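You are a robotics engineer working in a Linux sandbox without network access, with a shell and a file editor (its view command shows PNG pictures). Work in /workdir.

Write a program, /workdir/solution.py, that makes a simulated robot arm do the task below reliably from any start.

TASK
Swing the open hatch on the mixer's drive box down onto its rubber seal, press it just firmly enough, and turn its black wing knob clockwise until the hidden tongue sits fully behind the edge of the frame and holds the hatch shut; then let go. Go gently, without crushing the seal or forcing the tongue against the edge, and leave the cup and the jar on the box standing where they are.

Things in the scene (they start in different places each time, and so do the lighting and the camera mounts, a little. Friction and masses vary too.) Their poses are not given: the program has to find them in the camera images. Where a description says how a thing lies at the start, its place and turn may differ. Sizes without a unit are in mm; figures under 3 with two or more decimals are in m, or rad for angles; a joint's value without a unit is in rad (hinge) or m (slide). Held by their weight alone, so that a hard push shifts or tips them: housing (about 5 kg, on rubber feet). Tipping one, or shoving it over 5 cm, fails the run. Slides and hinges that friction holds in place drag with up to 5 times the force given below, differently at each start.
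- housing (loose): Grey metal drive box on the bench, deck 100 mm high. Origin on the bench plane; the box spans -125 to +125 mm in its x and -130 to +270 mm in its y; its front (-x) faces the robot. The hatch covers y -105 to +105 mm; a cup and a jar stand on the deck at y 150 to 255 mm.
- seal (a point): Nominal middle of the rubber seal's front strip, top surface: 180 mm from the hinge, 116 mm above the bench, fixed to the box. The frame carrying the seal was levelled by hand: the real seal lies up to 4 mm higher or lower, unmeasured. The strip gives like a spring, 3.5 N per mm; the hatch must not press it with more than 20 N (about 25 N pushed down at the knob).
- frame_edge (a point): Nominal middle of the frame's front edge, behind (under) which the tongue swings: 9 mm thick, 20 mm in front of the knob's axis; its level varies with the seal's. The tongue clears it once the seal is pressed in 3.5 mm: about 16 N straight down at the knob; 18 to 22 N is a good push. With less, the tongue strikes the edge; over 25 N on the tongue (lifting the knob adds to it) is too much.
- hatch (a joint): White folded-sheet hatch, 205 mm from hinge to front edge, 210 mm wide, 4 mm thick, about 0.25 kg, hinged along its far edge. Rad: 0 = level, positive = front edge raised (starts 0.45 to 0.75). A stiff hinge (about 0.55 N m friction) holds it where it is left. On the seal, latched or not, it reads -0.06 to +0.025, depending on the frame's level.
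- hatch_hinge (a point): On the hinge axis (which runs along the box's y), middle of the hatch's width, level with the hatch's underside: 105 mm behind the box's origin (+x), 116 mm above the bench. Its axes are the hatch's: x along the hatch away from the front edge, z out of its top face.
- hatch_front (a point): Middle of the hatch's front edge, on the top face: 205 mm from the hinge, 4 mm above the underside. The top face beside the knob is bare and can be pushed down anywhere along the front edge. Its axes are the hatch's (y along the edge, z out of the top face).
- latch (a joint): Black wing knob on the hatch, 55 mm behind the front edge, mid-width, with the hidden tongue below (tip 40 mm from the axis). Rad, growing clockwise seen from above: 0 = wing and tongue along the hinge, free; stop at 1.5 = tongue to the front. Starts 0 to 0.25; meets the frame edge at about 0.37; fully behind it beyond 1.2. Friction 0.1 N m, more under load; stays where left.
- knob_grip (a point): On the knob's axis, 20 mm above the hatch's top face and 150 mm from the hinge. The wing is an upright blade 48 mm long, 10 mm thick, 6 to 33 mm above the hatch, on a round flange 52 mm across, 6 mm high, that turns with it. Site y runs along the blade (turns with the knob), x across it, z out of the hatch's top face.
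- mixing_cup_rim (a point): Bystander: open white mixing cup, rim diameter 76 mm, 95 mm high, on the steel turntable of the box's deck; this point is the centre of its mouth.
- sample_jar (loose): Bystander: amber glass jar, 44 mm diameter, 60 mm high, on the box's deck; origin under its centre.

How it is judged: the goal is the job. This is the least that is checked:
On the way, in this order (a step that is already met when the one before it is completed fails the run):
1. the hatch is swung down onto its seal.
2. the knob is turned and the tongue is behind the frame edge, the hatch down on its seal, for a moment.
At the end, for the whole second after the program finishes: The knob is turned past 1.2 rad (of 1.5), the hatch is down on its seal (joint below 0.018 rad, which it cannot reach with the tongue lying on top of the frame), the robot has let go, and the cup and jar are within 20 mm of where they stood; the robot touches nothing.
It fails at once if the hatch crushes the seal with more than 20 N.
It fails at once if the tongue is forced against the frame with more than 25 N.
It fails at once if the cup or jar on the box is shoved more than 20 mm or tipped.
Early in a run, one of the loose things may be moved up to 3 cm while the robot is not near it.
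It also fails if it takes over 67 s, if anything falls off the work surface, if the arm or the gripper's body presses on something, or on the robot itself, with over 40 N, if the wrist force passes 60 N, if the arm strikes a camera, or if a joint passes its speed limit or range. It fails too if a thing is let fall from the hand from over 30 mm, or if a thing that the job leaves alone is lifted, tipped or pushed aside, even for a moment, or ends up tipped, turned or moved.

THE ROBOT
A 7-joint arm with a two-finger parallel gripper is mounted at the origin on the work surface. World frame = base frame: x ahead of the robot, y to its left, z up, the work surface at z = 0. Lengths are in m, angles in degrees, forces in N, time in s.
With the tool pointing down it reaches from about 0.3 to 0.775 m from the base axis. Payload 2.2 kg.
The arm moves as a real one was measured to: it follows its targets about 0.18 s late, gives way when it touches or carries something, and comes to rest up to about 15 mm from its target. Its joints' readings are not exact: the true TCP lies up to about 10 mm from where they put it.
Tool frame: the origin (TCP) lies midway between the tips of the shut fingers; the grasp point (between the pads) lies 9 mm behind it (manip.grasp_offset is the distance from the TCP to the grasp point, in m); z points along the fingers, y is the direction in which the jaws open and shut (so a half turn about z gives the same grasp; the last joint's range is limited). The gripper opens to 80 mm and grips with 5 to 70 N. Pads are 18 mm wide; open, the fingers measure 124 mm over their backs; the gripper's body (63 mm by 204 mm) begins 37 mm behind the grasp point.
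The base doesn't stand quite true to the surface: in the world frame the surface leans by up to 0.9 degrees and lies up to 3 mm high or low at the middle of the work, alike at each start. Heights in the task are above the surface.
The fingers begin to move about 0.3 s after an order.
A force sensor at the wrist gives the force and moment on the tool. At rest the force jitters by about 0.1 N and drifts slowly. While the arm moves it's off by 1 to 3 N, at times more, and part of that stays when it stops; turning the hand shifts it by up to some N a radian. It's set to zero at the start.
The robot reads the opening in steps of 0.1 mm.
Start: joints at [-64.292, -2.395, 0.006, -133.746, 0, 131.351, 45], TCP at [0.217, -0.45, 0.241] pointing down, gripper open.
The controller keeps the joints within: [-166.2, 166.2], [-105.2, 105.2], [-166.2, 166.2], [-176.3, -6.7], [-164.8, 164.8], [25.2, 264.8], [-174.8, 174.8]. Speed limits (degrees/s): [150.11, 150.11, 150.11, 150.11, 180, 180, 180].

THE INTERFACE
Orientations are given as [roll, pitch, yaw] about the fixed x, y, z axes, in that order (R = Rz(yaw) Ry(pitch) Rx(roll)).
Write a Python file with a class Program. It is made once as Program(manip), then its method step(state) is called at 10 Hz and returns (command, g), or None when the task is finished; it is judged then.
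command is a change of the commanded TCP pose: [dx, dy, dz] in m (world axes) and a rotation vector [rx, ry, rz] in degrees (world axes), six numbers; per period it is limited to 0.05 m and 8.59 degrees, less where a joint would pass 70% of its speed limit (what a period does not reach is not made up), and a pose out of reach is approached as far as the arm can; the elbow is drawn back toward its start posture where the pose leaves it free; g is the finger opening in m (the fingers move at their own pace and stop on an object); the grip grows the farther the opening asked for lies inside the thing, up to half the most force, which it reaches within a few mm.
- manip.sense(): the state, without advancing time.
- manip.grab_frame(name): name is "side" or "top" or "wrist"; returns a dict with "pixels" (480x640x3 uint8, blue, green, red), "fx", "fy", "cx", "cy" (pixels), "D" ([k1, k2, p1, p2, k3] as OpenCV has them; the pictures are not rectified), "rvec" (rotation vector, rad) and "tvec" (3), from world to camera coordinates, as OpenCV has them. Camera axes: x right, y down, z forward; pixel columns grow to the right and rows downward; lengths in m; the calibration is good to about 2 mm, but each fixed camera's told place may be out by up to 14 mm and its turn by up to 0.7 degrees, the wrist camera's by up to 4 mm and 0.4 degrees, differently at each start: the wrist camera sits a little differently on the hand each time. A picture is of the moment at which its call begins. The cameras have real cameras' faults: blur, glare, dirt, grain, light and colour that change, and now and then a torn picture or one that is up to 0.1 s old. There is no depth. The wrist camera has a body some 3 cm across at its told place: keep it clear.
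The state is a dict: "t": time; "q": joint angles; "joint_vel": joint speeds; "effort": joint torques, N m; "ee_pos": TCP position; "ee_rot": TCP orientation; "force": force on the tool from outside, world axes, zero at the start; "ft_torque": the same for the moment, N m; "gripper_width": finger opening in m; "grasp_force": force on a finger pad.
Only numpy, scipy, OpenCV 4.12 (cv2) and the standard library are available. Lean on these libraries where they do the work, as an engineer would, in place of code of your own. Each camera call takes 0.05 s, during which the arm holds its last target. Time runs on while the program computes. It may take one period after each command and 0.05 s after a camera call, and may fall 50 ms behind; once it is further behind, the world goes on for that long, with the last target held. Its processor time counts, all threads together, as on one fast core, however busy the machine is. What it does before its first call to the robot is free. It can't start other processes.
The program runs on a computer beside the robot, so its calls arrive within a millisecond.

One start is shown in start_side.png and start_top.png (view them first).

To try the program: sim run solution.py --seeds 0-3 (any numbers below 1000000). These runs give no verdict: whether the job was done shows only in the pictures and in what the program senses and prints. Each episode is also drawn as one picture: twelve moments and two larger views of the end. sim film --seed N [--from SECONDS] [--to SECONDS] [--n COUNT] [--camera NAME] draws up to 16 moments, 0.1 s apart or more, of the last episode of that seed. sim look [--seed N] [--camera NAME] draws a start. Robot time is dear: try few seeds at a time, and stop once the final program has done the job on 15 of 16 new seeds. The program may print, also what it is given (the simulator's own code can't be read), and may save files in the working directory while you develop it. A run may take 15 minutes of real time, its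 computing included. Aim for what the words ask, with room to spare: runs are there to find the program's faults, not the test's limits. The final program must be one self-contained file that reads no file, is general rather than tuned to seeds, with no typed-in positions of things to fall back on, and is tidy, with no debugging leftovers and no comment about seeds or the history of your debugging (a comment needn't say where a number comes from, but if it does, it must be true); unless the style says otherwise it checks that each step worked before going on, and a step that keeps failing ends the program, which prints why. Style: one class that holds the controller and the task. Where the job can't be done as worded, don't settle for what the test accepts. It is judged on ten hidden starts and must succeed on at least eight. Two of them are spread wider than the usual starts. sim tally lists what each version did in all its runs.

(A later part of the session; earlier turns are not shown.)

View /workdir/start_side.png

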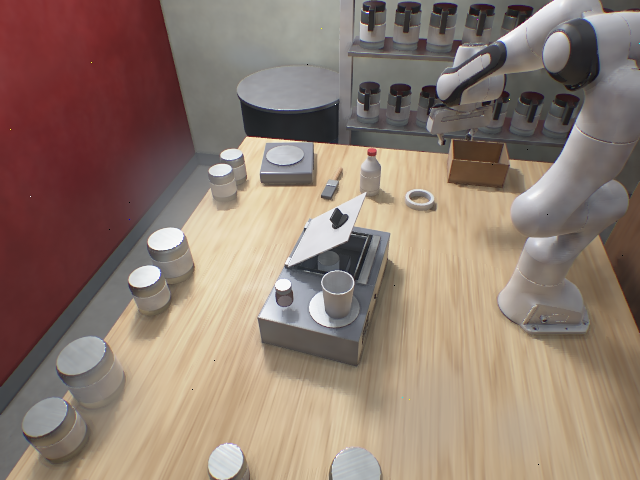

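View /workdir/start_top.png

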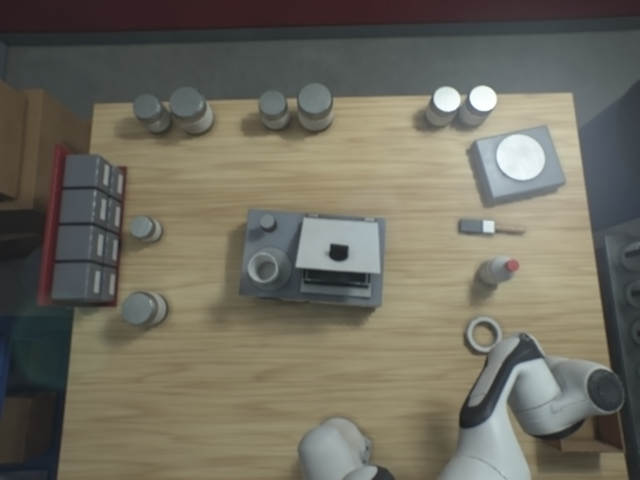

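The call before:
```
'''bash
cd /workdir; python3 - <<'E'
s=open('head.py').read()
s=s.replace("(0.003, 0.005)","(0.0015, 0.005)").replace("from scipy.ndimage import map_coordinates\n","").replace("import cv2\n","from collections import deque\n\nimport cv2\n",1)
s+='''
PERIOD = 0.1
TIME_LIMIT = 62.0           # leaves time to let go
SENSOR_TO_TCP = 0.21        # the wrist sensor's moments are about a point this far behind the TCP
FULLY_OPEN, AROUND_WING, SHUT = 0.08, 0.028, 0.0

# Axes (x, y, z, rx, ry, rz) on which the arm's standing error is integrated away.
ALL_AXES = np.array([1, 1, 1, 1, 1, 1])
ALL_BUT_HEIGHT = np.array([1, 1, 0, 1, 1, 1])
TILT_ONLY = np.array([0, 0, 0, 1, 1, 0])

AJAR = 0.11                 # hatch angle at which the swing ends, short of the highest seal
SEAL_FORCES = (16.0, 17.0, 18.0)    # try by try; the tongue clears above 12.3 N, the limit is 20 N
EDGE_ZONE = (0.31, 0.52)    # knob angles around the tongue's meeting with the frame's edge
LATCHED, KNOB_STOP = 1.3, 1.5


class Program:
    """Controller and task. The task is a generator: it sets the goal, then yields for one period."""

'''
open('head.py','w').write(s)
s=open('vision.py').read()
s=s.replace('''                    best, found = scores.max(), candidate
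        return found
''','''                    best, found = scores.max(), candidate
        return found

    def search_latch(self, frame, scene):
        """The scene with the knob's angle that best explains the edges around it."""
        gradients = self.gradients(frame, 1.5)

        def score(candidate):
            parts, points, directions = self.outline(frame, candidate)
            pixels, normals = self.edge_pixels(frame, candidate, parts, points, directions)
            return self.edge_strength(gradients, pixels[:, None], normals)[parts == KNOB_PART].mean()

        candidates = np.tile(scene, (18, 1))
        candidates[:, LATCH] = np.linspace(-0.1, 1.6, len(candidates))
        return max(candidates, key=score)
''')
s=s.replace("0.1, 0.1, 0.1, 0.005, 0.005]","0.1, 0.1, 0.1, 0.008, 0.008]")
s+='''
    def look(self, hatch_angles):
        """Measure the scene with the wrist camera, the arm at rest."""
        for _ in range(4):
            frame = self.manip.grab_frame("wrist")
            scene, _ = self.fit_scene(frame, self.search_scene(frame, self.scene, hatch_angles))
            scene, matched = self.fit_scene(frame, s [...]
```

```text
seed 6: ran (46.98 s, 1.28 s of it while the program computed)
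  peaks {'wrist_N': 23.83, 'joint_speed': 0.28}
    Latched: knob at 1.52 rad, hatch at -0.005 rad.
    data/r_1799222787897585.pkl
seed 7: ran (48.28 s, 1.08 s of it while the program computed)
  peaks {'wrist_N': 26.33, 'joint_speed': 0.2}
    Latched: knob at 1.51 rad, hatch at -0.019 rad.
    data/r_1799222787634204.pkl
seed 8: ran (45.58 s, 1.28 s of it while the program computed)
  peaks {'wrist_N': 24.1, 'joint_speed': 0.26}
    Latched: knob at 1.52 rad, hatch at -0.005 rad.
    data/r_1799222786333651.pkl
3 run
(array([0.604, 0.123, 0.   , 0.567, 0.6  , 0.125, 0.   , 0.   ]), 0.9180379509925842)
5.6 [ 0.615  0.123  0.008  0.525  0.499  0.045  0.004 -0.026] [1.    0.756 0.989]
5.6 [ 0.615  0.123  0.008  0.525  0.499  0.04   0.005 -0.027] [1.    0.756 0.989]
16.6 [ 0.613  0.125  0.008  0.528  0.107  0.049  0.008 -0.032] [1.    0.9   0.924]
16.6 [ 0.614  0.125  0.008  0.528  0.106  0.052  0.009 -0.032] [1.    0.889 0.874]
43.9 [ 0.612  0.126  0.008  0.529 -0.005  1.52   0.004 -0.029] [1.    1.    0.933]
43.9 [ 0.612  0.126  0.008  0.529 -0.005  1.52   0.004 -0.029] [1.    1.    0.933]
  0.0 find_box/move     p -631.7 -297.9  232.6 |c-p    0.0    0.0    4.4 |F    0.0    0.0    0.0 |M   0.00   0.01  -0.01 |hm 0.01 drag 0.00 ka 3.260 w 80.5
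  0.5 find_box/move     p -631.7 -297.9  232.6 |c-p   -0.0   -0.0   31.5 |F    0.0    0.1   -0.1 |M  -0.01   0.01  -0.01 |hm -0.04 drag 0.00 ka 3.260 w 80.5
  0.7 find_box/move     p -631.8 -298.7  240.3 |c-p    0.1    0.8   56.4 |F    0.1   -0.0   -0.9 |M   0.02   0.04  -0.00 |hm -0.65 drag 0.00 ka 3.260 w 80.1
  0.9 find_box/move     p -631.9 -299.7  271.9 |c-p    0.1    1.8   40.7 |F    1.1    0.1   -0.2 |M  -0.03   0.25  -0.00 |hm 0.31 drag 0.00 ka 3.260 w 80.0
  1.1 find_box/move     p -631.8 -299.0  301.8 |c-p    6.6    4.8   11.5 |F    0.1    0.0    1.1 |M  -0.01   0.02  -0.01 |hm 0.86 drag 0.00 ka 3.260 w 80.0
  1.3 find_box/move     p -630.0 -297.6  308.2 |c-p   23.3   14.2    7.4 |F    0.1   -0.3    0.0 |M   0.06   0.07  -0.02 |hm 0.09 drag 0.00 ka 3.254 w 80.0
  1.5 find_box/move     p -616.8 -295.6  308.3 |c-p   38.7   28.9   10.7 |F   -1.2   -1.4   -0.2 |M   0.25  -0.22   0.01 |hm -0.65 drag 0.00 ka 3.183 w 80.0
  1.7 find_box/move     p -591.1 -285.1  310.9 |c-p   50.2   40.0   12.6 |F   -0.8    0.1    0.3 |M  -0.06  -0.14  -0.01 |hm -0.07 drag 0.00 ka 3.046 w 80.0
  1.9 find_box/move     p -555.9 -266.0  316.2 |c-p   59.1   46.4   12.5 |F    0.5    0.9   -0.3 |M  -0.22   0.11  -0.01 |hm -0.01 drag 0.00 ka 2.856 w 80.0
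  2.1 find_box/move     p -512.6 -241.3  322.3 |c-p   64.9   50.2   12.3 |F    0.6    0.2   -1.5 |M  -0.05   0.12  -0.03 |hm -0.66 drag 0.00 ka 2.625 w 80.0
  2.3 find_box/move     p -463.7 -212.6  328.4 |c-p   68.5   52.0   12.5 |F    1.9   -1.3    0.2 |M   0.29   0.39  -0.02 |hm 0.89 drag 0.00 ka 2.362 w 80.0
  2.5 find_box/move     p -411.3 -181.1  334.8 |c-p   70.4   52.0   12.6 |F    1.5   -1.8   -0.2 |M   0.41   0.29  -0.02 |hm 0.49 drag 0.00 ka 2.077 w 80.0
  2.7 find_box/move     p -358.0 -147.2  340.0 |c-p   71.3   49.5   13.9 |F    3.1   -1.9   -0.3 |M   0.43   0.64  -0.01 |hm 1.20 drag 0.00 ka 1.780 w 80.0
  2.9 find_box/move     p -307.7 -110.6  343.9 |c-p   73.5   43.4   16.3 |F    1.8   -0.4    0.1 |M   0.15   0.38  -0.01 |hm 0.84 drag 0.00 ka 1.481 w 80.0
  3.1 find_box/move     p -259.5  -75.4  354.1 |c-p   74.5   36.8   12.0 |F    0.4   -2.8    0.7 |M   0.70   0.12   0.01 |hm 0.40 drag 0.00 ka 1.184 w 80.0
  3.3 find_box/move     p -211.0  -44.7  361.3 |c-p   70.0   31.6   10.0 |F    2.9    2.0   -1.7 |M  -0.33   0.65   0.01 |hm 0.89 drag 0.00 ka 0.903 w 80.0
  3.5 find_box/move     p -164.8  -17.1  365.7 |c-p   61.0   25.7   10.1 |F    2.6    1.8   -0.2 |M  -0.33   0.57   0.00 |hm 1.22 drag 0.00 ka 0.646 w 80.0
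  3.7 find_box/move     p -124.7    6.4  369.6 |c-p   49.5   18.8    9.6 |F    3.8    0.8    0.4 |M  -0.13   0.83   0.01 |hm 1.93 drag 0.00 ka 0.423 w 80.0
  3.9 find_box/move     p  -92.4   24.5  372.9 |c-p   35.7   11.4    8.5 |F    3.6   -0.6   -0.3 |M   0.16   0.78   0.03 |hm 1.67 drag 0.00 ka 0.242 w 80.0
  4.1 find_box/move     p  -69.0   36.9  375.0 |c-p   18.8    2.8    7.2 |F    3.1    2.1   -0.1 |M  -0.43   0.65   0.03 |hm 1.49 drag 0.00 ka 0.113 w 80.0
  4.3 find_box/settle   p  -55.8   43.6  375.8 |c-p    6.6   -5.1    7.8 |F    3.3    1.5   -0.6 |M  -0.31   0.68   0.04 |hm 1.51 drag 0.00 ka 0.047 w 80.0
  4.5 find_box/settle   p  -52.4   43.6  376.9 |c-p    3.8   -6.2    8.1 |F    2.3    1.1   -0.1 |M  -0.26   0.53   0.03 |hm 1.16 drag 0.00 ka 0.026 w 80.0
  4.7 find_box/settle   p  -51.9   41.7  379.0 |c-p    3.8   -4.8    6.9 |F    2.6    1.5   -0.1 |M  -0.35   0.58   0.01 |hm 1.30 drag 0.00 ka 0.017 w 80.0
  4.9 find_box/settle   p  -51.4   41.0  380.4 |c-p    3.7   -4.5    6.0 |F    2.6    1.4    0.0 |M  -0.31   0.59   0.04 |hm 1.33 drag 0.00 ka 0.011 w 80.0
  5.1 find_box/settle   p  -50.9   40.7  380.9 |c-p    3.3   -4.4    5.7 |F    2.3    1.6   -0.1 |M  -0.34   0.53   0.01 |hm 1.19 drag 0.00 ka 0.007 w 80.0
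  5.3 find_box/settle   p  -50.5   40.5  381.1 |c-p    2.9   -4.1    5.4 |F    2.7    1.6   -0.2 |M  -0.35   0.59   0.05 |hm 1.31 drag 0.00 ka 0.005 w 80.0
  5.5 find_box/settle   p  -50.4   40.4  381.1 |c-p    2.8   -4.0    5.4 |F    2.3    1.4    0.1 |M  -0.30   0.52   0.03 |hm 1.20 drag 0.00 ka 0.005 w 80.0
  6.2 swing_ha/move     p  -50.4   40.3  381.1 |c-p    2.8   -3.9    5.4 |F    2.5    1.4   -0.0 |M  -0.29   0.54   0.03 |hm 1.17 drag 0.00 ka -0.037 w 80.0
  6.5 swing_ha/move     p  -50.3   40.2  381.2 |c-p    2.8   -4.7    4.0 |F    2.5    1.5    0.1 |M  -0.34   0.55   0.02 |hm 1.23 drag 0.00 ka -0.038 w 80.0
  6.7 swing_ha/move     p  -50.2   39.9  381.3 |c-p    3.5  -11.1   -6.0 |F    2.4    1.5    0.1 |M  -0.31   0.55   0.02 |hm 1.19 drag 0.00 ka -0.038 w 64.3
  6.8 swing_ha/move     p  -49.4   36.1  379.8 |c-p    4.3  -18.9  -22.0 |F    1.8    1.9    0.6 |M  -0.40   0.42   0.03 |hm 1.00 drag 0.00 ka -0.036 w 44.3
  7.0 swing_ha/move     p  -47.4   25.7  366.9 |c-p    4.3  -23.5  -31.6 |F    3.4    2.1    0.1 |M  -0.43   0.75   0.03 |hm 1.62 drag 0.00 ka -0.031 w 24.3
  7.2 swing_ha/move     p  -44.9   11.6  344.7 |c-p    4.0  -26.1  -34.4 |F    2.0    1.3   -0.8 |M  -0.29   0.46   0.03 |hm 0.78 drag 0.00 ka -0.026 w 4.4
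  7.5 swing_ha/move     p  -42.3   -3.8  319.6 |c-p    3.6  -27.3  -34.3 |F    2.1    2.1   -0.2 |M  -0.45   0.48   0.02 |hm 0.87 drag 0.00 ka -0.020 w 0.4
  7.7 swing_ha/move     p  -39.8  -19.6  294.1 |c-p    3.1  -26.5  -31.3 |F    2.7    2.4   -0.2 |M  -0.52   0.58   0.04 |hm 1.02 drag 0.00 ka -0.013 w 0.4
  7.8 swing_ha/move     p  -37.9  -35.3  270.1 |c-p    2.7  -22.5  -24.8 |F    2.7    1.9    0.0 |M  -0.42   0.60   0.00 |hm 1.00 drag 0.00 ka -0.007 w 0.4
  8.1 swing_ha/move     p  -37.1  -48.4  249.4 |c-p    2.8  -16.0  -14.1 |F    2.9    1.5   -0.3 |M  -0.35   0.65   0.03 |hm 0.98 drag 0.00 ka -0.001 w 0.4
  8.2 swing_ha/settle   p  -37.1  -56.6  235.3 |c-p    2.9   -8.9   -1.4 |F    2.2    1.0   -0.4 |M  -0.26   0.51   0.02 |hm 0.71 drag 0.00 ka 0.002 w 0.4
  8.4 swing_ha/settle   p  -36.9  -59.2  230.4 |c-p    2.8   -6.9    3.4 |F    2.5    1.6   -0.2 |M  -0.35   0.58   0.02 |hm 0.84 drag 0.00 ka 0.003 w 0.4
  8.7 swing_ha/settle   p  -35.9  -59.8  230.8 |c-p    1.7   -6.9    2.7 |F    2.6    1.6    0.2 |M  -0.33   0.59   0.01 |hm 0.90 drag 0.00 ka 0.002 w 0.4
  8.8 swing_ha/settle   p  -35.3  -60.8  231.2 |c-p    0.7   -6.2    1.9 |F    2.7    1.4   -0.2 |M  -0.32   0.60   0.01 |hm 0.88 drag 0.00 ka 0.001 w 0.4
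  9.1 swing_ha/settle   p  -34.9  -61.8  231.5 |c-p   -0.0   -5.4    1.2 |F    2.6    1.5    0.0 |M  -0.33   0.60   0.02 |hm 0.90 drag 0.00 ka 0.001 w 0.4
  9.2 swing_ha/settle   p  -34.7  -62.4  231.8 |c-p   -0.8   -4.7    0.5 |F    2.4    1.8    0.0 |M  -0.39   0.56   0.01 |hm 0.84 drag 0.00 ka 0.000 w 0.4
  9.4 swing_ha/settle   p  -34.5  -62.8  231.8 |c-p   -1.4   -4.0   -0.1 |F    2.5    1.5   -0.0 |M  -0.31   0.57  -0.01 |hm 0.84 drag 0.00 ka 0.000 w 0.4
  9.7 swing_ha/settle   p  -34.8  -63.0  231.1 |c-p   -1.7   -3.7    0.2 |F    2.5    1.6   -0.0 |M  -0.34   0.56   0.00 |hm 0.83 drag 0.00 ka -0.000 w 0.4
  9.8 swing_ha/settle   p  -35.1  -63.0  230.2 |c-p   -1.3   -3.6    1.1 |F    2.5    1.4   -0.0 |M  -0.31   0.59   0.00 |hm 0.87 drag 0.00 ka -0.000 w 0.4
 10.1 swing_ha/settle   p  -35.3  -63.1  229.9 |c-p   -1.2   -3.6    1.5 |F    2.5    1.5   -0.0 |M  -0.32   0.58   0.00 |hm 0.86 drag 0.00 ka -0.000 w 0.4
 10.2 swing_ha          p  -35.3  -63.2  229.9 |c-p   -3.3   -3.5   -1.4 |F    0.1    0.1    0.1 |M  -0.01   0.01   0.01 |hm 0.03 drag 0.00 ka -0.000 w 0.4
 10.4 swing_ha          p  -35.7  -63.4  229.0 |c-p   -7.0   -3.3   -6.3 |F    0.1    0.1    0.3 |M   0.00   0.02  -0.02 |hm 0.06 drag 0.00 ka -0.001 w 0.4
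 10.7 swing_ha          p  -38.8  -63.8  223.3 |c-p   -7.9   -3.0   -6.5 |F    0.2    0.1    0.5 |M  -0.02   0.06  -0.00 |hm 0.16 drag 0.00 ka -0.001 w 0.4
 10.8 swing_ha          p  -42.6  -63.9  216.5 |c-p   -7.9   -2.9   -5.8 |F   -0.2    0.2    0.0 |M  -0.04  -0.03   0.00 |hm -0.05 drag 0.00 ka -0.001 w 0.4
 11.1 swing_ha          p  -46.1  -63.9  210.2 |c-p   -7.8   -3.0   -5.7 |F    0.2    0.0   -0.2 |M   0.01   0.05  -0.00 |hm 0.03 drag 0.00 ka -0.002 w 0.4
 11.2 swing_ha          p  -47.7  -64.0  206.8 |c-p   -9.3   -2.9   -8.6 |F   -0.5    1.2    4.9 |M   0.01   0.15  -0.01 |hm 0.84 drag 0.00 ka -0.003 w 0.4
 11.4 swing_ha          p  -49.7  -64.0  203.3 |c-p  -10.3   -2.9  -11.6 |F   -0.3    1.3    4.3 |M  -0.03   0.11  -0.04 |hm 0.75 drag 0.00 ka -0.004 w 0.4
 11.7 swing_ha          p  -52.8  -64.0  197.5 |c-p   -9.9   -3.0  -12.4 |F    1.0    0.4    3.4 |M   0.06   0.15   0.01 |hm 0.76 drag 0.00 ka -0.004 w 0.4
 11.8 swing_ha          p  -55.4  -64.0  192.3 |c-p   -9.8   -3.0  -14.0 |F    2.1    0.2    3.4 |M   0.04   0.08  -0.01 |hm 0.77 drag 0.00 ka -0.005 w 0.4
 12.1 swing_ha          p  -57.5  -64.0  187.5 |c-p   -9.7   -3.1  -15.9 |F    2.8   -0.5    2.6 |M   0.13   0.10  -0.00 |hm 0.69 drag 0.00 ka -0.006 w 0.4
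 12.2 swing_ha          p  -60.0  -64.1  181.1 |c-p   -9.2   -3.1  -16.4 |F    2.2   -0.3    3.4 |M   0.12   0.01  -0.02 |hm 0.69 drag 0.00 ka -0.007 w 0.4
 12.4 swing_ha          p  -62.4  -64.1  174.0 |c-p   -8.3   -3.1  -16.3 |F    2.2   -0.3    3.7 |M   0.14   0.08  -0.01 |hm 0.81 drag 0.00 ka -0.008 w 0.4
 12.7 swing_ha          p  -64.5  -64.2  167.1 |c-p   -7.6   -3.1  -16.4 |F    1.6    0.4    3.3 |M   0.02  -0.01  -0.00 |hm 0.62 drag 0.00 ka -0.008 w 0.4
 12.8 swing_ha          p  -66.3  -64.2  160.2 |c-p   -6.8   -3.1  -16.5 |F    1.7    0.0    3.4 |M   0.12   0.06  -0.02 |hm 0.71 drag 0.00 ka -0.009 w 0.4
 13.1 swing_ha          p  -67.8  -64.3  153.2 |c-p   -5.8   -3.1  -14.4 |F    1.6   -0.1    3.0 |M   0.15   0.05  -0.02 |hm 0.62 drag 0.00 ka -0.009 w 0.4
 13.2 swing_ha          p  -69.0  -64.3  146.6 |c-p   -4.9   -3.1  -10.7 |F    1.5    0.7    3.0 |M   0.00   0.07  -0.02 |hm 0.63 drag 0.00 ka -0.009 w 0.4
 13.4 swing_ha          p  -69.6  -64.3  143.1 |c-p   -4.5   -3.1  -10.0 |F    1.2    0.5    3.5 |M   0.07   0.03  -0.01 |hm 0.66 drag 0.00 ka -0.009 w 0.4
 13.7 swing_ha          p  -69.9  -64.3  140.9 |c-p   -4.4   -3.1  -10.7 |F    1.2    0.8    3.6 |M   0.02   0.05  -0.03 |hm 0.71 drag 0.00 ka -0.009 w 0.4
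 13.8 swing_ha/move     p  -70.2  -64.3  138.2 |c-p    0.2   -4.7    3.8 |F    1.2    0.9    3.9 |M  -0.02   0.09  -0.02 |hm 0.79 drag 0.69 ka -0.009 w 0.4
 14.1 swing_ha/move     p  -70.3  -64.4  136.8 |c-p   -0.1   -4.5   18.9 |F    0.1    1.1    1.0 |M  -0.02   0.00  -0.02 |hm 0.18 drag 0.69 ka -0.009 w 0.4
 14.2 swing_ha/move     p  -69.9  -66.1  139.7 |c-p   -0.9   -2.6   34.3 |F    0.3   -0.0   -0.6 |M   0.00   0.08   0.02 |hm -0.01 drag 0.69 ka -0.008 w 0.4
 14.4 swing_ha/move     p  -69.5  -67.6  154.6 |c-p   -1.7   -1.0   33.1 |F    0.5   -0.1   -0.1 |M   0.02   0.11  -0.00 |hm 0.11 drag 0.69 ka -0.007 w 0.4
 14.7 look_at_/move     p  -69.7  -67.5  173.9 |c-p   -1.3    0.3   17.4 |F    0.1   -0.1    0.1 |M   0.04   0.03   0.00 |hm 0.06 drag 0.69 ka -0.007 w 0.4
 14.8 look_at_/move     p  -70.6  -67.1  183.2 |c-p    2.1    7.4   14.5 |F   -0.3    0.2   -0.4 |M  -0.03  -0.05  -0.01 |hm -0.13 drag 0.69 ka -0.007 w 0.4
 15.1 look_at_/move     p  -70.8  -65.3  185.4 |c-p    6.9   17.8   21.7 |F   -0.2   -0.2   -0.4 |M   0.01  -0.01   0.01 |hm -0.10 drag 0.69 ka -0.009 w 6.7
 15.2 look_at_/move     p  -67.3  -56.6  192.2 |c-p    9.0   23.4   25.9 |F   -0.0   -0.4   -0.6 |M   0.05   0.02  -0.00 |hm -0.10 drag 0.69 ka -0.024 w 26.1
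 15.4 look_at_/move     p  -61.3  -42.4  203.5 |c-p    8.2   22.7   24.8 |F   -0.3    0.5    0.4 |M  -0.10  -0.06   0.00 |hm -0.01 drag 0.69 ka -0.031 w 46.1
 15.7 look_at_/move     p  -55.4  -27.3  215.0 |c-p    6.0   17.2   20.6 |F    1.0    0.1    0.2 |M   0.01   0.21  -0.00 |hm 0.33 drag 0.69 ka -0.026 w 66.1
 15.8 look_at_/move     p  -51.0  -15.5  223.9 |c-p    3.0    9.2   14.7 |F   -0.1   -1.1    0.1 |M   0.27  -0.01  -0.01 |hm -0.01 drag 0.69 ka -0.019 w 79.6
 16.1 look_at_/settle   p  -48.6   -9.1  228.8 |c-p    0.7    3.2   10.1 |F   -0.0    0.2   -0.1 |M  -0.02   0.01   0.00 |hm -0.00 drag 0.69 ka -0.013 w 80.0
 16.2 look_at_/settle   p  -48.4   -8.0  229.5 |c-p    0.4    2.1    9.3 |F   -0.3   -0.3    0.0 |M   0.06  -0.04   0.01 |hm -0.06 drag 0.69 ka -0.008 w 80.0
 16.4 look_at_/settle   p  -48.4   -8.0  229.5 |c-p    0.5    2.1    9.4 |F   -0.2   -0.2   -0.0 |M   0.05  -0.02  -0.00 |hm -0.05 drag 0.69 ka -0.007 w 80.0
 16.6 land_on_/move     p  -48.4   -7.9  229.5 |c-p    0.5    2.3    8.2 |F   -0.1   -0.2   -0.1 |M   0.04  -0.01  -0.01 |hm -0.03 drag 0.69 ka -0.004 w 80.0
 17.1 land_on_/move     p  -48.3   -7.7  229.5 |c-p    0.2    3.3   -0.2 |F   -0.1   -0.2   -0.0 |M   0.02  -0.03   0.01 |hm -0.04 drag 0.69 ka -0.003 w 80.0
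 17.3 land_on_/move     p  -48.1   -6.8  229.3 |c-p   -0.2    4.5  -13.5 |F    0.1   -0.3    0.2 |M   0.05   0.04  -0.02 |hm 0.09 drag 0.69 ka 0.004 w 73.8
 17.5 land_on_/move     p  -49.7   -3.8  222.8 |c-p    1.3    3.1  -21.9 |F   -0.4   -0.6   -0.0 |M   0.13  -0.08   0.01 |hm -0.13 drag 0.69 ka 0.017 w 54.4
 17.7 land_on_/move     p  -49.8   -1.2  207.6 |c-p    1.6    1.3  -17.1 |F   -0.1    0.5    0.5 |M  -0.11  -0.01   0.02 |hm 0.05 drag 0.69 ka 0.032 w 34.4
 17.9 land_on_/settle   p  -49.6    0.2  193.0 |c-p    1.5   -0.3   -4.8 |F   -0.2    0.8   -0.5 |M  -0.19  -0.05  -0.01 |hm -0.15 drag 0.69 ka 0.045 w 28.2
 18.1 land_on_/settle   p  -49.3    0.3  186.7 |c-p    1.3   -0.7    0.9 |F    0.3   -0.2   -0.1 |M   0.03   0.04  -0.00 |hm 0.04 drag 0.69 ka 0.050 w 28.0
 18.3 land_on_/settle   p  -48.8   -0.1  186.6 |c-p    0.7   -0.4    0.5 |F    0.1   -0.1    0.1 |M   0.01   0.06  -0.02 |hm 0.08 drag 0.69 ka 0.052 w 28.0
 18.5 land_on_/settle   p  -48.5   -0.3  186.5 |c-p    0.4   -0.3    0.4 |F   -0.1   -0.4    0.1 |M   0.07  -0.00   0.01 |hm -0.00 drag 0.69 ka 0.053 w 28.0
 18.7 land_on_/settle   p  -48.6   -0.3  186.1 |c-p    0.5   -0.3    0.8 |F    0.3   -0.1   -0.0 |M   0.02   0.06  -0.01 |hm 0.08 drag 0.69 ka 0.053 w 28.0
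< truncated lines 110-139 >
...0
 24.9 land_on_          p  -48.9   -0.7  124.9 |c-p    3.3   -1.6  -11.4 |F   -3.1    0.8    6.7 |M   0.01   0.20  -0.03 |hm 1.20 drag 0.69 ka 0.056 w 28.0
 25.1 land_on_          p  -48.9   -0.7  124.6 |c-p    3.3   -1.6  -12.8 |F   -3.3    0.8    7.4 |M   0.05   0.21  -0.01 |hm 1.31 drag 0.69 ka 0.056 w 28.0
 25.3 land_on_          p  -48.9   -0.7  124.4 |c-p    3.4   -1.6  -14.1 |F   -3.6    0.9    8.4 |M   0.06   0.24  -0.03 |hm 1.50 drag 0.69 ka 0.056 w 28.0
 25.5 grip_win          p  -48.9   -0.7  124.1 |c-p    3.2   -1.5  -13.7 |F   -3.8    1.2    9.0 |M   0.00   0.25  -0.03 |hm 1.59 drag 0.64 ka 0.056 w 28.0
 25.7 grip_win          p  -48.9   -0.7  124.0 |c-p    2.7   -1.4  -11.6 |F   -4.0    0.8    9.3 |M   0.12   0.24  -0.01 |hm 1.63 drag 0.64 ka 0.056 w 28.0
 25.9 grip_win          p  -50.4   -0.9  122.9 |c-p    3.6   -1.1   -8.5 |F   -4.6    0.9   10.6 |M   0.12   0.13  -0.02 |hm 1.74 drag 0.64 ka 0.057 w 21.9
 26.1 grip_win          p  -48.4   -1.3  123.1 |c-p    2.0   -0.5   -7.8 |F   -3.4    0.4    9.4 |M   0.16   0.38   0.13 |hm 1.77 drag 0.64 ka 0.055 w 9.8
 26.3 grip_win          p  -48.4   -1.3  123.1 |c-p    1.6   -0.4   -5.8 |F   -3.6    0.4    9.2 |M   0.15   0.36   0.11 |hm 1.73 drag 0.64 ka 0.055 w 9.8
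 26.5 grip_win          p  -48.4   -1.3  123.1 |c-p    1.1   -0.4   -3.8 |F   -3.6    0.5    9.0 |M   0.14   0.32   0.13 |hm 1.67 drag 0.64 ka 0.055 w 9.8
 26.7 grip_win          p  -48.4   -1.4  123.1 |c-p    0.7   -0.3   -1.9 |F   -3.3    0.3    8.0 |M   0.17   0.33   0.13 |hm 1.52 drag 0.64 ka 0.055 w 9.8
 26.9 press_an          p  -48.3   -1.4  123.1 |c-p    0.5   -0.3   -1.9 |F   -3.1    0.3    7.2 |M   0.15   0.33   0.12 |hm 1.40 drag 0.64 ka 0.055 w 9.8
 27.1 press_an          p  -48.3   -1.4  123.2 |c-p    0.2   -0.3   -3.9 |F   -3.1    0.2    6.8 |M   0.16   0.30   0.14 |hm 1.30 drag 0.64 ka 0.055 w 9.8
 27.3 press_an          p  -48.3   -1.4  123.2 |c-p    0.1   -0.3   -5.9 |F   -2.9    0.1    6.7 |M   0.18   0.31   0.12 |hm 1.30 drag 0.64 ka 0.055 w 9.8
 27.5 press_an          p  -48.4   -1.3  123.2 |c-p   -0.1   -0.3   -7.9 |F   -2.7    0.1    6.5 |M   0.12   0.31   0.12 |hm 1.27 drag 0.64 ka 0.055 w 9.8
 27.7 press_an          p  -48.4   -1.3  123.1 |c-p   -0.1   -0.3   -9.9 |F   -2.3    0.1    6.5 |M   0.12   0.33   0.13 |hm 1.31 drag 0.64 ka 0.055 w 9.8
 27.9 press_an          p  -48.4   -1.3  123.1 |c-p   -0.1   -0.4  -11.9 |F   -2.3   -0.1    7.2 |M   0.15   0.32   0.12 |hm 1.40 drag 0.64 ka 0.055 w 9.8
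 28.1 press_an          p  -48.4   -1.3  123.1 |c-p   -0.2   -0.4  -13.9 |F   -2.4   -0.0    8.3 |M   0.17   0.35   0.14 |hm 1.60 drag 0.64 ka 0.055 w 9.8
 28.3 press_an          p  -48.4   -1.3  123.0 |c-p   -0.3   -0.4  -15.8 |F   -2.8    0.1    9.4 |M   0.16   0.32   0.12 |hm 1.73 drag 0.64 ka 0.055 w 9.8
 28.5 press_an          p  -48.4   -1.3  123.0 |c-p   -0.4   -0.4  -17.8 |F   -2.9    0.2   10.6 |M   0.15   0.33   0.16 |hm 1.90 drag 0.64 ka 0.055 w 9.8
 28.7 press_an          p  -48.5   -1.3  123.0 |c-p   -0.6   -0.4  -19.8 |F   -3.2    0.2   11.7 |M   0.16   0.36   0.11 |hm 2.11 drag 0.64 ka 0.055 w 9.8
 28.9 press_an          p  -48.5   -1.3  122.9 |c-p   -0.8   -0.4  -21.7 |F   -3.5    0.1   12.8 |M   0.19   0.33   0.14 |hm 2.24 drag 0.64 ka 0.055 w 9.8
 29.1 press_an          p  -48.5   -1.3  122.8 |c-p   -1.0   -0.4  -23.6 |F   -3.0    0.3   13.8 |M   0.16   0.37   0.12 |hm 2.43 drag 0.64 ka 0.055 w 9.8
 29.3 press_an          p  -48.6   -1.3  122.6 |c-p   -1.0   -0.5  -25.5 |F   -2.6   -0.1   14.3 |M   0.19   0.30   0.15 |hm 2.45 drag 0.64 ka 0.055 w 9.8
 29.5 press_an          p  -48.6   -1.3  122.5 |c-p   -0.9   -0.5  -27.3 |F   -2.0   -0.3   15.0 |M   0.18   0.27   0.12 |hm 2.52 drag 0.64 ka 0.055 w 9.8
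 29.7 press_an          p  -48.7   -1.2  122.3 |c-p   -0.8   -0.6  -29.2 |F   -1.6   -0.6   16.0 |M   0.21   0.24   0.12 |hm 2.64 drag 0.64 ka 0.055 w 9.8
 29.9 press_an          p  -48.7   -1.2  122.2 |c-p   -0.7   -0.6  -31.0 |F   -1.7   -0.4   16.9 |M   0.19   0.19   0.13 |hm 2.72 drag 0.64 ka 0.055 w 9.8
 30.1 press_an          p  -48.7   -1.2  122.0 |c-p   -0.7   -0.6  -32.8 |F   -2.2   -0.2   17.8 |M   0.17   0.16   0.15 |hm 2.83 drag 0.64 ka 0.055 w 9.8
 30.3 press_an          p  -48.7   -1.2  121.8 |c-p   -0.7   -0.6  -34.5 |F   -2.7   -0.0   18.7 |M   0.16   0.12   0.14 |hm 2.94 drag 0.64 ka 0.055 w 9.8
 30.5 press_an          p  -48.7   -1.2  121.6 |c-p   -0.8   -0.7  -35.8 |F   -2.9   -0.1   19.9 |M   0.20   0.15   0.13 |hm 3.14 drag 0.64 ka 0.055 w 9.8
 30.7 press_an          p  -48.7   -1.2  121.5 |c-p   -0.9   -0.7  -36.8 |F   -3.2    0.1   20.6 |M   0.18   0.12   0.14 |hm 3.21 drag 0.64 ka 0.055 w 9.8
 30.9 press_an          p  -48.7   -1.2  121.4 |c-p   -1.1   -0.7  -37.7 |F   -3.4    0.2   21.1 |M   0.17   0.09   0.14 |hm 3.27 drag 0.64 ka 0.055 w 9.8
 31.1 press_an          p  -48.7   -1.2  121.3 |c-p   -1.3   -0.7  -38.6 |F   -3.6    0.2   21.7 |M   0.20   0.05   0.15 |hm 3.31 drag 0.64 ka 0.055 w 9.8
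 31.3 press_an          p  -48.8   -1.2  121.2 |c-p   -1.6   -0.7  -39.1 |F   -3.5    0.3   22.1 |M   0.20   0.08   0.15 |hm 3.40 drag 0.64 ka 0.055 w 9.8
 31.5 press_an          p  -48.8   -1.2  121.2 |c-p   -1.8   -0.7  -39.7 |F   -3.7    0.2   22.3 |M   0.22   0.04   0.14 |hm 3.39 drag 0.64 ka 0.055 w 9.8
 31.7 press_an/turn_kno p  -48.8   -1.2  121.1 |c-p   -2.1   -0.7  -39.3 |F   -3.5    0.3   22.8 |M   0.22   0.05   0.15 |hm 3.49 drag 0.64 ka 0.055 w 9.8
 31.9 press_an/turn_kno p  -48.8   -1.3  121.1 |c-p   -2.4   -0.6  -38.2 |F   -3.5    1.0   22.7 |M   0.22   0.05   0.20 |hm 3.46 drag 0.64 ka 0.056 w 9.8
 32.1 press_an/turn_kno p  -48.8   -1.3  121.1 |c-p   -2.7   -0.4  -37.1 |F   -3.9    1.3   22.7 |M   0.22   0.07   0.50 |hm 3.48 drag 0.64 ka 0.072 w 9.8
 32.3 press_an/turn_kno p  -48.8   -1.4  121.1 |c-p   -3.2   -0.1  -35.8 |F   -5.2    2.1   23.0 |M   0.23   0.06   0.50 |hm 3.52 drag 0.64 ka 0.106 w 9.8
 32.5 press_an/turn_kno p  -48.9   -1.4  121.0 |c-p   -3.8    0.2  -34.3 |F   -5.0    2.6   23.0 |M   0.07   0.07   0.50 |hm 3.54 drag 0.64 ka 0.145 w 9.8
 32.7 press_an/turn_kno p  -49.1   -1.4  121.0 |c-p   -4.2    0.5  -32.8 |F   -4.7    2.2   23.6 |M   0.14   0.11   0.48 |hm 3.66 drag 0.64 ka 0.184 w 9.8
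 32.9 press_an/turn_kno p  -49.2   -1.3  120.9 |c-p   -4.7    0.6  -31.2 |F   -4.8    1.3   23.8 |M   0.30   0.06   0.51 |hm 3.65 drag 0.64 ka 0.224 w 9.8
 33.1 press_an/turn_kno p  -49.2   -1.3  121.0 |c-p   -5.1    0.8  -29.9 |F   -4.2    2.0   23.0 |M   0.13   0.08   0.50 |hm 3.55 drag 0.64 ka 0.261 w 9.8
 33.3 press_an/turn_kno p  -49.3   -1.3  121.0 |c-p   -5.4    1.0  -28.9 |F   -4.1    2.0   22.0 |M   0.11   0.00   0.48 |hm 3.32 drag 0.64 ka 0.287 w 9.8
 33.5 press_an/turn_kno p  -49.4   -1.3  121.0 |c-p   -5.7    1.2  -28.2 |F   -3.4    1.8   21.7 |M   0.12   0.05   0.50 |hm 3.32 drag 0.64 ka 0.311 w 9.8
 33.7 press_an/turn_kno p  -49.4   -1.3  121.0 |c-p   -5.9    1.3  -27.7 |F   -3.5    1.5   21.2 |M   0.15  -0.03   0.49 |hm 3.16 drag 0.64 ka 0.335 w 9.8
 33.9 press_an/turn_kno p  -49.5   -1.2  121.0 |c-p   -6.1    1.3  -27.5 |F   -3.1    0.9   20.6 |M   0.26   0.05   0.49 |hm 3.16 drag 0.64 ka 0.359 w 9.8
 34.1 press_an/turn_kno p  -49.5   -1.2  121.0 |c-p   -6.2    1.4  -27.3 |F   -3.3    1.1   20.5 |M   0.20  -0.04   0.48 |hm 3.06 drag 0.64 ka 0.383 w 9.8
 34.3 press_an/turn_kno p  -49.6   -1.2  121.0 |c-p   -6.4    1.5  -27.2 |F   -3.1    1.3   20.4 |M   0.16   0.01   0.49 |hm 3.09 drag 0.64 ka 0.407 w 9.8
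 34.5 press_an/turn_kno p  -49.6   -1.2  121.0 |c-p   -6.5    1.5  -27.1 |F   -3.0    1.3   20.7 |M   0.16   0.02   0.46 |hm 3.14 drag 0.64 ka 0.431 w 9.8
 34.7 press_an/turn_kno p  -49.7   -1.2  121.0 |c-p   -6.7    1.6  -27.0 |F   -3.0    1.4   20.3 |M   0.15   0.00   0.48 |hm 3.08 drag 0.64 ka 0.455 w 9.8
 34.9 press_an/turn_kno p  -49.7   -1.1  121.0 |c-p   -6.9    1.7  -27.0 |F   -3.2    1.5   20.4 |M   0.15  -0.02   0.50 |hm 3.07 drag 0.64 ka 0.479 w 9.8
 35.1 press_an/turn_kno p  -49.8   -1.1  121.0 |c-p   -7.0    1.8  -27.0 |F   -3.1    1.1   20.2 |M   0.20  -0.01   0.49 |hm 3.06 drag 0.64 ka 0.503 w 9.8
 35.3 press_an/turn_kno p  -49.8   -1.1  121.0 |c-p   -7.2    1.9  -27.1 |F   -3.4    1.3   20.8 |M   0.18  -0.06   0.47 |hm 3.09 drag 0.64 ka 0.527 w 9.8
 35.5 press_an/turn_kno p  -49.9   -1.1  121.0 |c-p   -7.4    1.9  -27.0 |F   -3.6    1.3   20.4 |M   0.18  -0.04   0.48 |hm 3.05 drag 0.64 ka 0.565 w 9.8
 35.7 press_an/turn_kno p  -50.0   -1.0  121.0 |c-p   -7.6    1.9  -27.0 |F   -3.7    1.1   20.0 |M   0.20   0.00   0.49 |hm 3.03 drag 0.64 ka 0.636 w 9.8
 35.9 press_an/turn_kno p  -50.2   -0.9  121.0 |c-p   -7.8    1.9  -26.8 |F   -3.8    0.3   20.6 |M   0.40   0.03   0.48 |hm 3.15 drag 0.64 ka 0.715 w 9.8
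 36.1 press_an/turn_kno p  -50.3   -0.7  121.0 |c-p   -8.1    1.8  -26.8 |F   -4.3    0.7   20.7 |M   0.36  -0.03   0.48 |hm 3.10 drag 0.64 ka 0.795 w 9.8
 36.3 press_an/turn_kno p  -50.4   -0.6  121.1 |c-p   -8.5    1.8  -26.9 |F   -4.9    1.0   20.6 |M   0.34  -0.10   0.49 |hm 3.02 drag 0.64 ka 0.874 w 9.8
 36.5 press_an/turn_kno p  -50.5   -0.5  121.1 |c-p   -8.9    1.8  -27.2 |F   -5.3    1.4   19.9 |M   0.28  -0.14   0.47 |hm 2.89 drag 0.64 ka 0.954 w 9.8
 36.7 press_an/turn_kno p  -50.6   -0.3  121.1 |c-p   -9.6    1.8  -27.6 |F   -5.9    1.2   20.8 |M   0.38  -0.16   0.49 |hm 3.00 drag 0.64 ka 1.034 w 9.8
 36.9 press_an/turn_kno p  -50.8   -0.2  121.1 |c-p  -10.1    1.8  -27.6 |F   -5.3    1.8   20.7 |M   0.23  -0.14   0.46 |hm 3.01 drag 0.64 ka 1.114 w 9.8
 37.1 press_an/turn_kno p  -50.9    0.0  121.0 |c-p  -10.5    1.8  -27.8 |F   -4.8    1.1   20.9 |M   0.35  -0.15   0.48 |hm 3.03 drag 0.64 ka 1.194 w 9.8
 37.3 press_an/turn_kno p  -51.0    0.2  121.0 |c-p  -10.9    1.6  -28.0 |F   -4.7    0.9   20.2 |M   0.37  -0.21   0.49 |hm 2.87 drag 0.64 ka 1.274 w 9.8
 37.5 press_an/turn_kno p  -51.0    0.4  121.0 |c-p  -11.2    1.5  -28.2 |F   -4.2    0.5   20.6 |M   0.48  -0.17   0.48 |hm 2.98 drag 0.64 ka 1.354 w 9.8
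 37.7 press_an/turn_kno p  -51.1    0.5  121.0 |c-p  -11.6    1.5  -28.6 |F   -3.7    1.4   20.4 |M   0.31  -0.17   0.46 |hm 2.94 drag 0.64 ka 1.420 w 9.8
 37.9 press_an/turn_kno p  -51.1    0.6  121.0 |c-p  -11.9    1.5  -29.2 |F   -3.7    0.8   20.5 |M   0.50  -0.28   0.46 |hm 2.85 drag 0.64 ka 1.453 w 9.8
 38.1 press_an/turn_kno p  -51.2    0.6  121.0 |c-p  -12.0    1.6  -29.6 |F   -3.3    1.3   20.7 |M   0.47  -0.27   0.47 |hm 2.88 drag 0.64 ka 1.479 w 9.8
 38.3 press_an/turn_kno p  -51.2    0.7  121.0 |c-p  -12.2    1.6  -29.9 |F   -2.9    1.4   20.7 |M   0.44  -0.23   0.47 |hm 2.93 drag 0.64 ka 1.504 w 9.8
 38.5 press_an/turn_kno p  -51.2    0.8  121.0 |c-p  -12.3    1.6  -30.1 |F   -3.0    0.8   20.7 |M   0.47  -0.19   0.65 |hm 2.98 drag 0.64 ka 1.526 w 9.9
 38.7 let_go            p  -51.2    0.8  121.0 |c-p  -12.6    1.6  -25.1 |F   -2.6    0.2   20.4 |M   0.49  -0.15   0.80 |hm 2.97 drag 0.64 ka 1.543 w 9.9
 38.9 let_go            p  -51.2    0.9  121.1 |c-p  -12.9    1.5  -20.2 |F   -2.2   -1.1   17.3 |M   0.48  -0.21   0.81 |hm 2.42 drag 0.64 ka 1.544 w 9.9
 39.1 let_go            p  -51.1    0.9  121.2 |c-p  -13.1    1.5  -15.3 |F   -1.3   -1.7   14.3 |M   0.43  -0.22   0.76 |hm 1.97 drag 0.64 ka 1.544 w 9.9
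 39.3 let_go            p  -51.1    0.9  121.3 |c-p  -13.3    1.5  -11.0 |F   -0.3   -1.8   11.5 |M   0.43  -0.23   0.56 |hm 1.53 drag 0.64 ka 1.539 w 9.9
 39.5 let_go            p  -51.1    0.9  121.4 |c-p  -13.4    1.4   -7.7 |F    0.1   -2.1    9.3 |M   0.49  -0.20   0.40 |hm 1.21 drag 0.64 ka 1.533 w 9.9
 39.7 let_go            p  -51.1    0.9  121.8 |c-p  -13.5    1.3   -5.4 |F    0.5   -2.1    7.8 |M   0.48  -0.24   0.27 |hm 0.94 drag 0.64 ka 1.524 w 9.8
 39.9 let_go            p  -51.0    0.9  122.1 |c-p  -13.5    1.2   -3.5 |F    1.1   -2.0    6.3 |M   0.42  -0.17   0.14 |hm 0.79 drag 0.64 ka 1.516 w 9.8
 40.1 let_go            p  -51.0    0.8  122.3 |c-p  -13.5    1.0   -1.9 |F    1.4   -2.3    5.1 |M   0.50  -0.13   0.03 |hm 0.64 drag 0.64 ka 1.513 w 9.8
 40.3 let_go            p  -51.0    0.8  122.4 |c-p  -13.4    0.8   -0.5 |F    1.6   -2.1    4.3 |M   0.44  -0.13  -0.00 |hm 0.53 drag 0.64 ka 1.512 w 9.8
 40.5 let_go            p  -51.0    0.8  122.4 |c-p  -13.4    0.8   -0.5 |F    1.8   -2.1    3.5 |M   0.43  -0.15  -0.05 |hm 0.38 drag 0.64 ka 1.511 w 9.8
 40.7 let_go            p  -51.0    0.8  122.4 |c-p  -13.4    0.8   -0.5 |F    2.0   -2.2    3.7 |M   0.47  -0.13  -0.07 |hm 0.44 drag 0.64 ka 1.510 w 9.8
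 40.9 let_go            p  -52.3    3.6  122.4 |c-p  -12.0   -2.0   -0.5 |F    0.1    1.5    5.1 |M   0.46  -0.05  -0.03 |hm 0.74 drag 0.64 ka 1.506 w 25.4
 41.1 let_go/move       p  -53.2    9.3  122.5 |c-p   -0.5   -1.8    3.5 |F    0.2    2.2    4.4 |M   0.34  -0.18   0.01 |hm 0.51 drag 0.64 ka 1.498 w 39.4
 41.3 let_go/move       p  -53.2    9.8  122.6 |c-p   -3.8   -3.9   12.8 |F   -1.8   -0.8    2.4 |M   0.36  -0.20  -0.05 |hm 0.17 drag 0.64 ka 1.494 w 40.0
 41.5 let_go/move       p  -53.8    9.2  123.4 |c-p   -3.6   -3.2   27.3 |F   -0.7   -1.9   -0.4 |M   0.43  -0.18  -0.03 |hm -0.24 drag 0.64 ka 1.490 w 40.0
 41.7 let_go/move       p  -55.1    7.7  132.7 |c-p   -2.5   -1.3   33.1 |F   -0.5   -1.7    0.1 |M   0.39  -0.11  -0.06 |hm -0.10 drag 0.64 ka 1.490 w 40.0
 41.9 let_go/move       p  -55.5    7.9  150.1 |c-p   -2.0   -1.0   22.9 |F   -1.5   -2.4    0.2 |M   0.55  -0.32  -0.02 |hm -0.34 drag 0.64 ka 1.488 w 40.0
 42.1 look_at_/move     p  -55.7    8.6  163.5 |c-p   -1.6   -2.1   13.2 |F   -1.0   -1.9    0.0 |M   0.42  -0.21  -0.01 |hm -0.25 drag 0.64 ka 1.486 w 40.0
 42.3 look_at_/move     p  -55.7    9.0  167.4 |c-p   -1.6   -4.0   17.1 |F   -0.5   -1.7    0.0 |M   0.42  -0.12  -0.04 |hm -0.14 drag 0.64 ka 1.485 w 40.0
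 42.5 look_at_/move     p  -56.1    8.1  170.9 |c-p   -1.3   -5.4   24.0 |F   -0.9   -2.5   -0.2 |M   0.56  -0.21  -0.03 |hm -0.29 drag 0.64 ka 1.485 w 55.8
 42.7 look_at_/move     p  -55.8    6.0  180.3 |c-p   -1.8   -5.7   25.7 |F   -0.4   -1.9    0.2 |M   0.44  -0.12  -0.02 |hm -0.11 drag 0.64 ka 1.487 w 75.6
 42.9 look_at_/move     p  -55.8    3.7  192.3 |c-p   -2.1   -5.4   23.1 |F   -0.7   -1.8   -0.2 |M   0.42  -0.17  -0.03 |hm -0.25 drag 0.64 ka 1.487 w 80.0
 43.1 look_at_/move     p  -56.0    1.5  202.9 |c-p   -2.0   -4.4   17.9 |F   -0.4   -1.6   -0.1 |M   0.37  -0.11  -0.03 |hm -0.16 drag 0.64 ka 1.485 w 80.0
 43.3 look_at_/settle   p  -56.3   -0.1  210.2 |c-p   -1.7   -3.0   11.4 |F   -0.4   -2.0   -0.1 |M   0.45  -0.10  -0.03 |hm -0.16 drag 0.64 ka 1.483 w 80.0
 43.5 look_at_/settle   p  -56.4   -0.6  212.9 |c-p   -1.7   -2.5    8.8 |F   -0.6   -2.1   -0.2 |M   0.50  -0.16  -0.01 |hm -0.25 drag 0.64 ka 1.481 w 80.0
 43.7 look_at_/settle   p  -56.3   -0.5  212.9 |c-p   -1.7   -2.6    8.8 |F   -0.8   -1.9   -0.2 |M   0.43  -0.18  -0.02 |hm -0.29 drag 0.64 ka 1.480 w 80.0
 43.9                   p  -56.3   -0.4  212.9 |c-p   -1.7   -2.7    8.8 |F   -0.6   -1.8   -0.0 |M   0.44  -0.14  -0.02 |hm -0.20 drag 0.64 ka 1.480 w 80.0
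```

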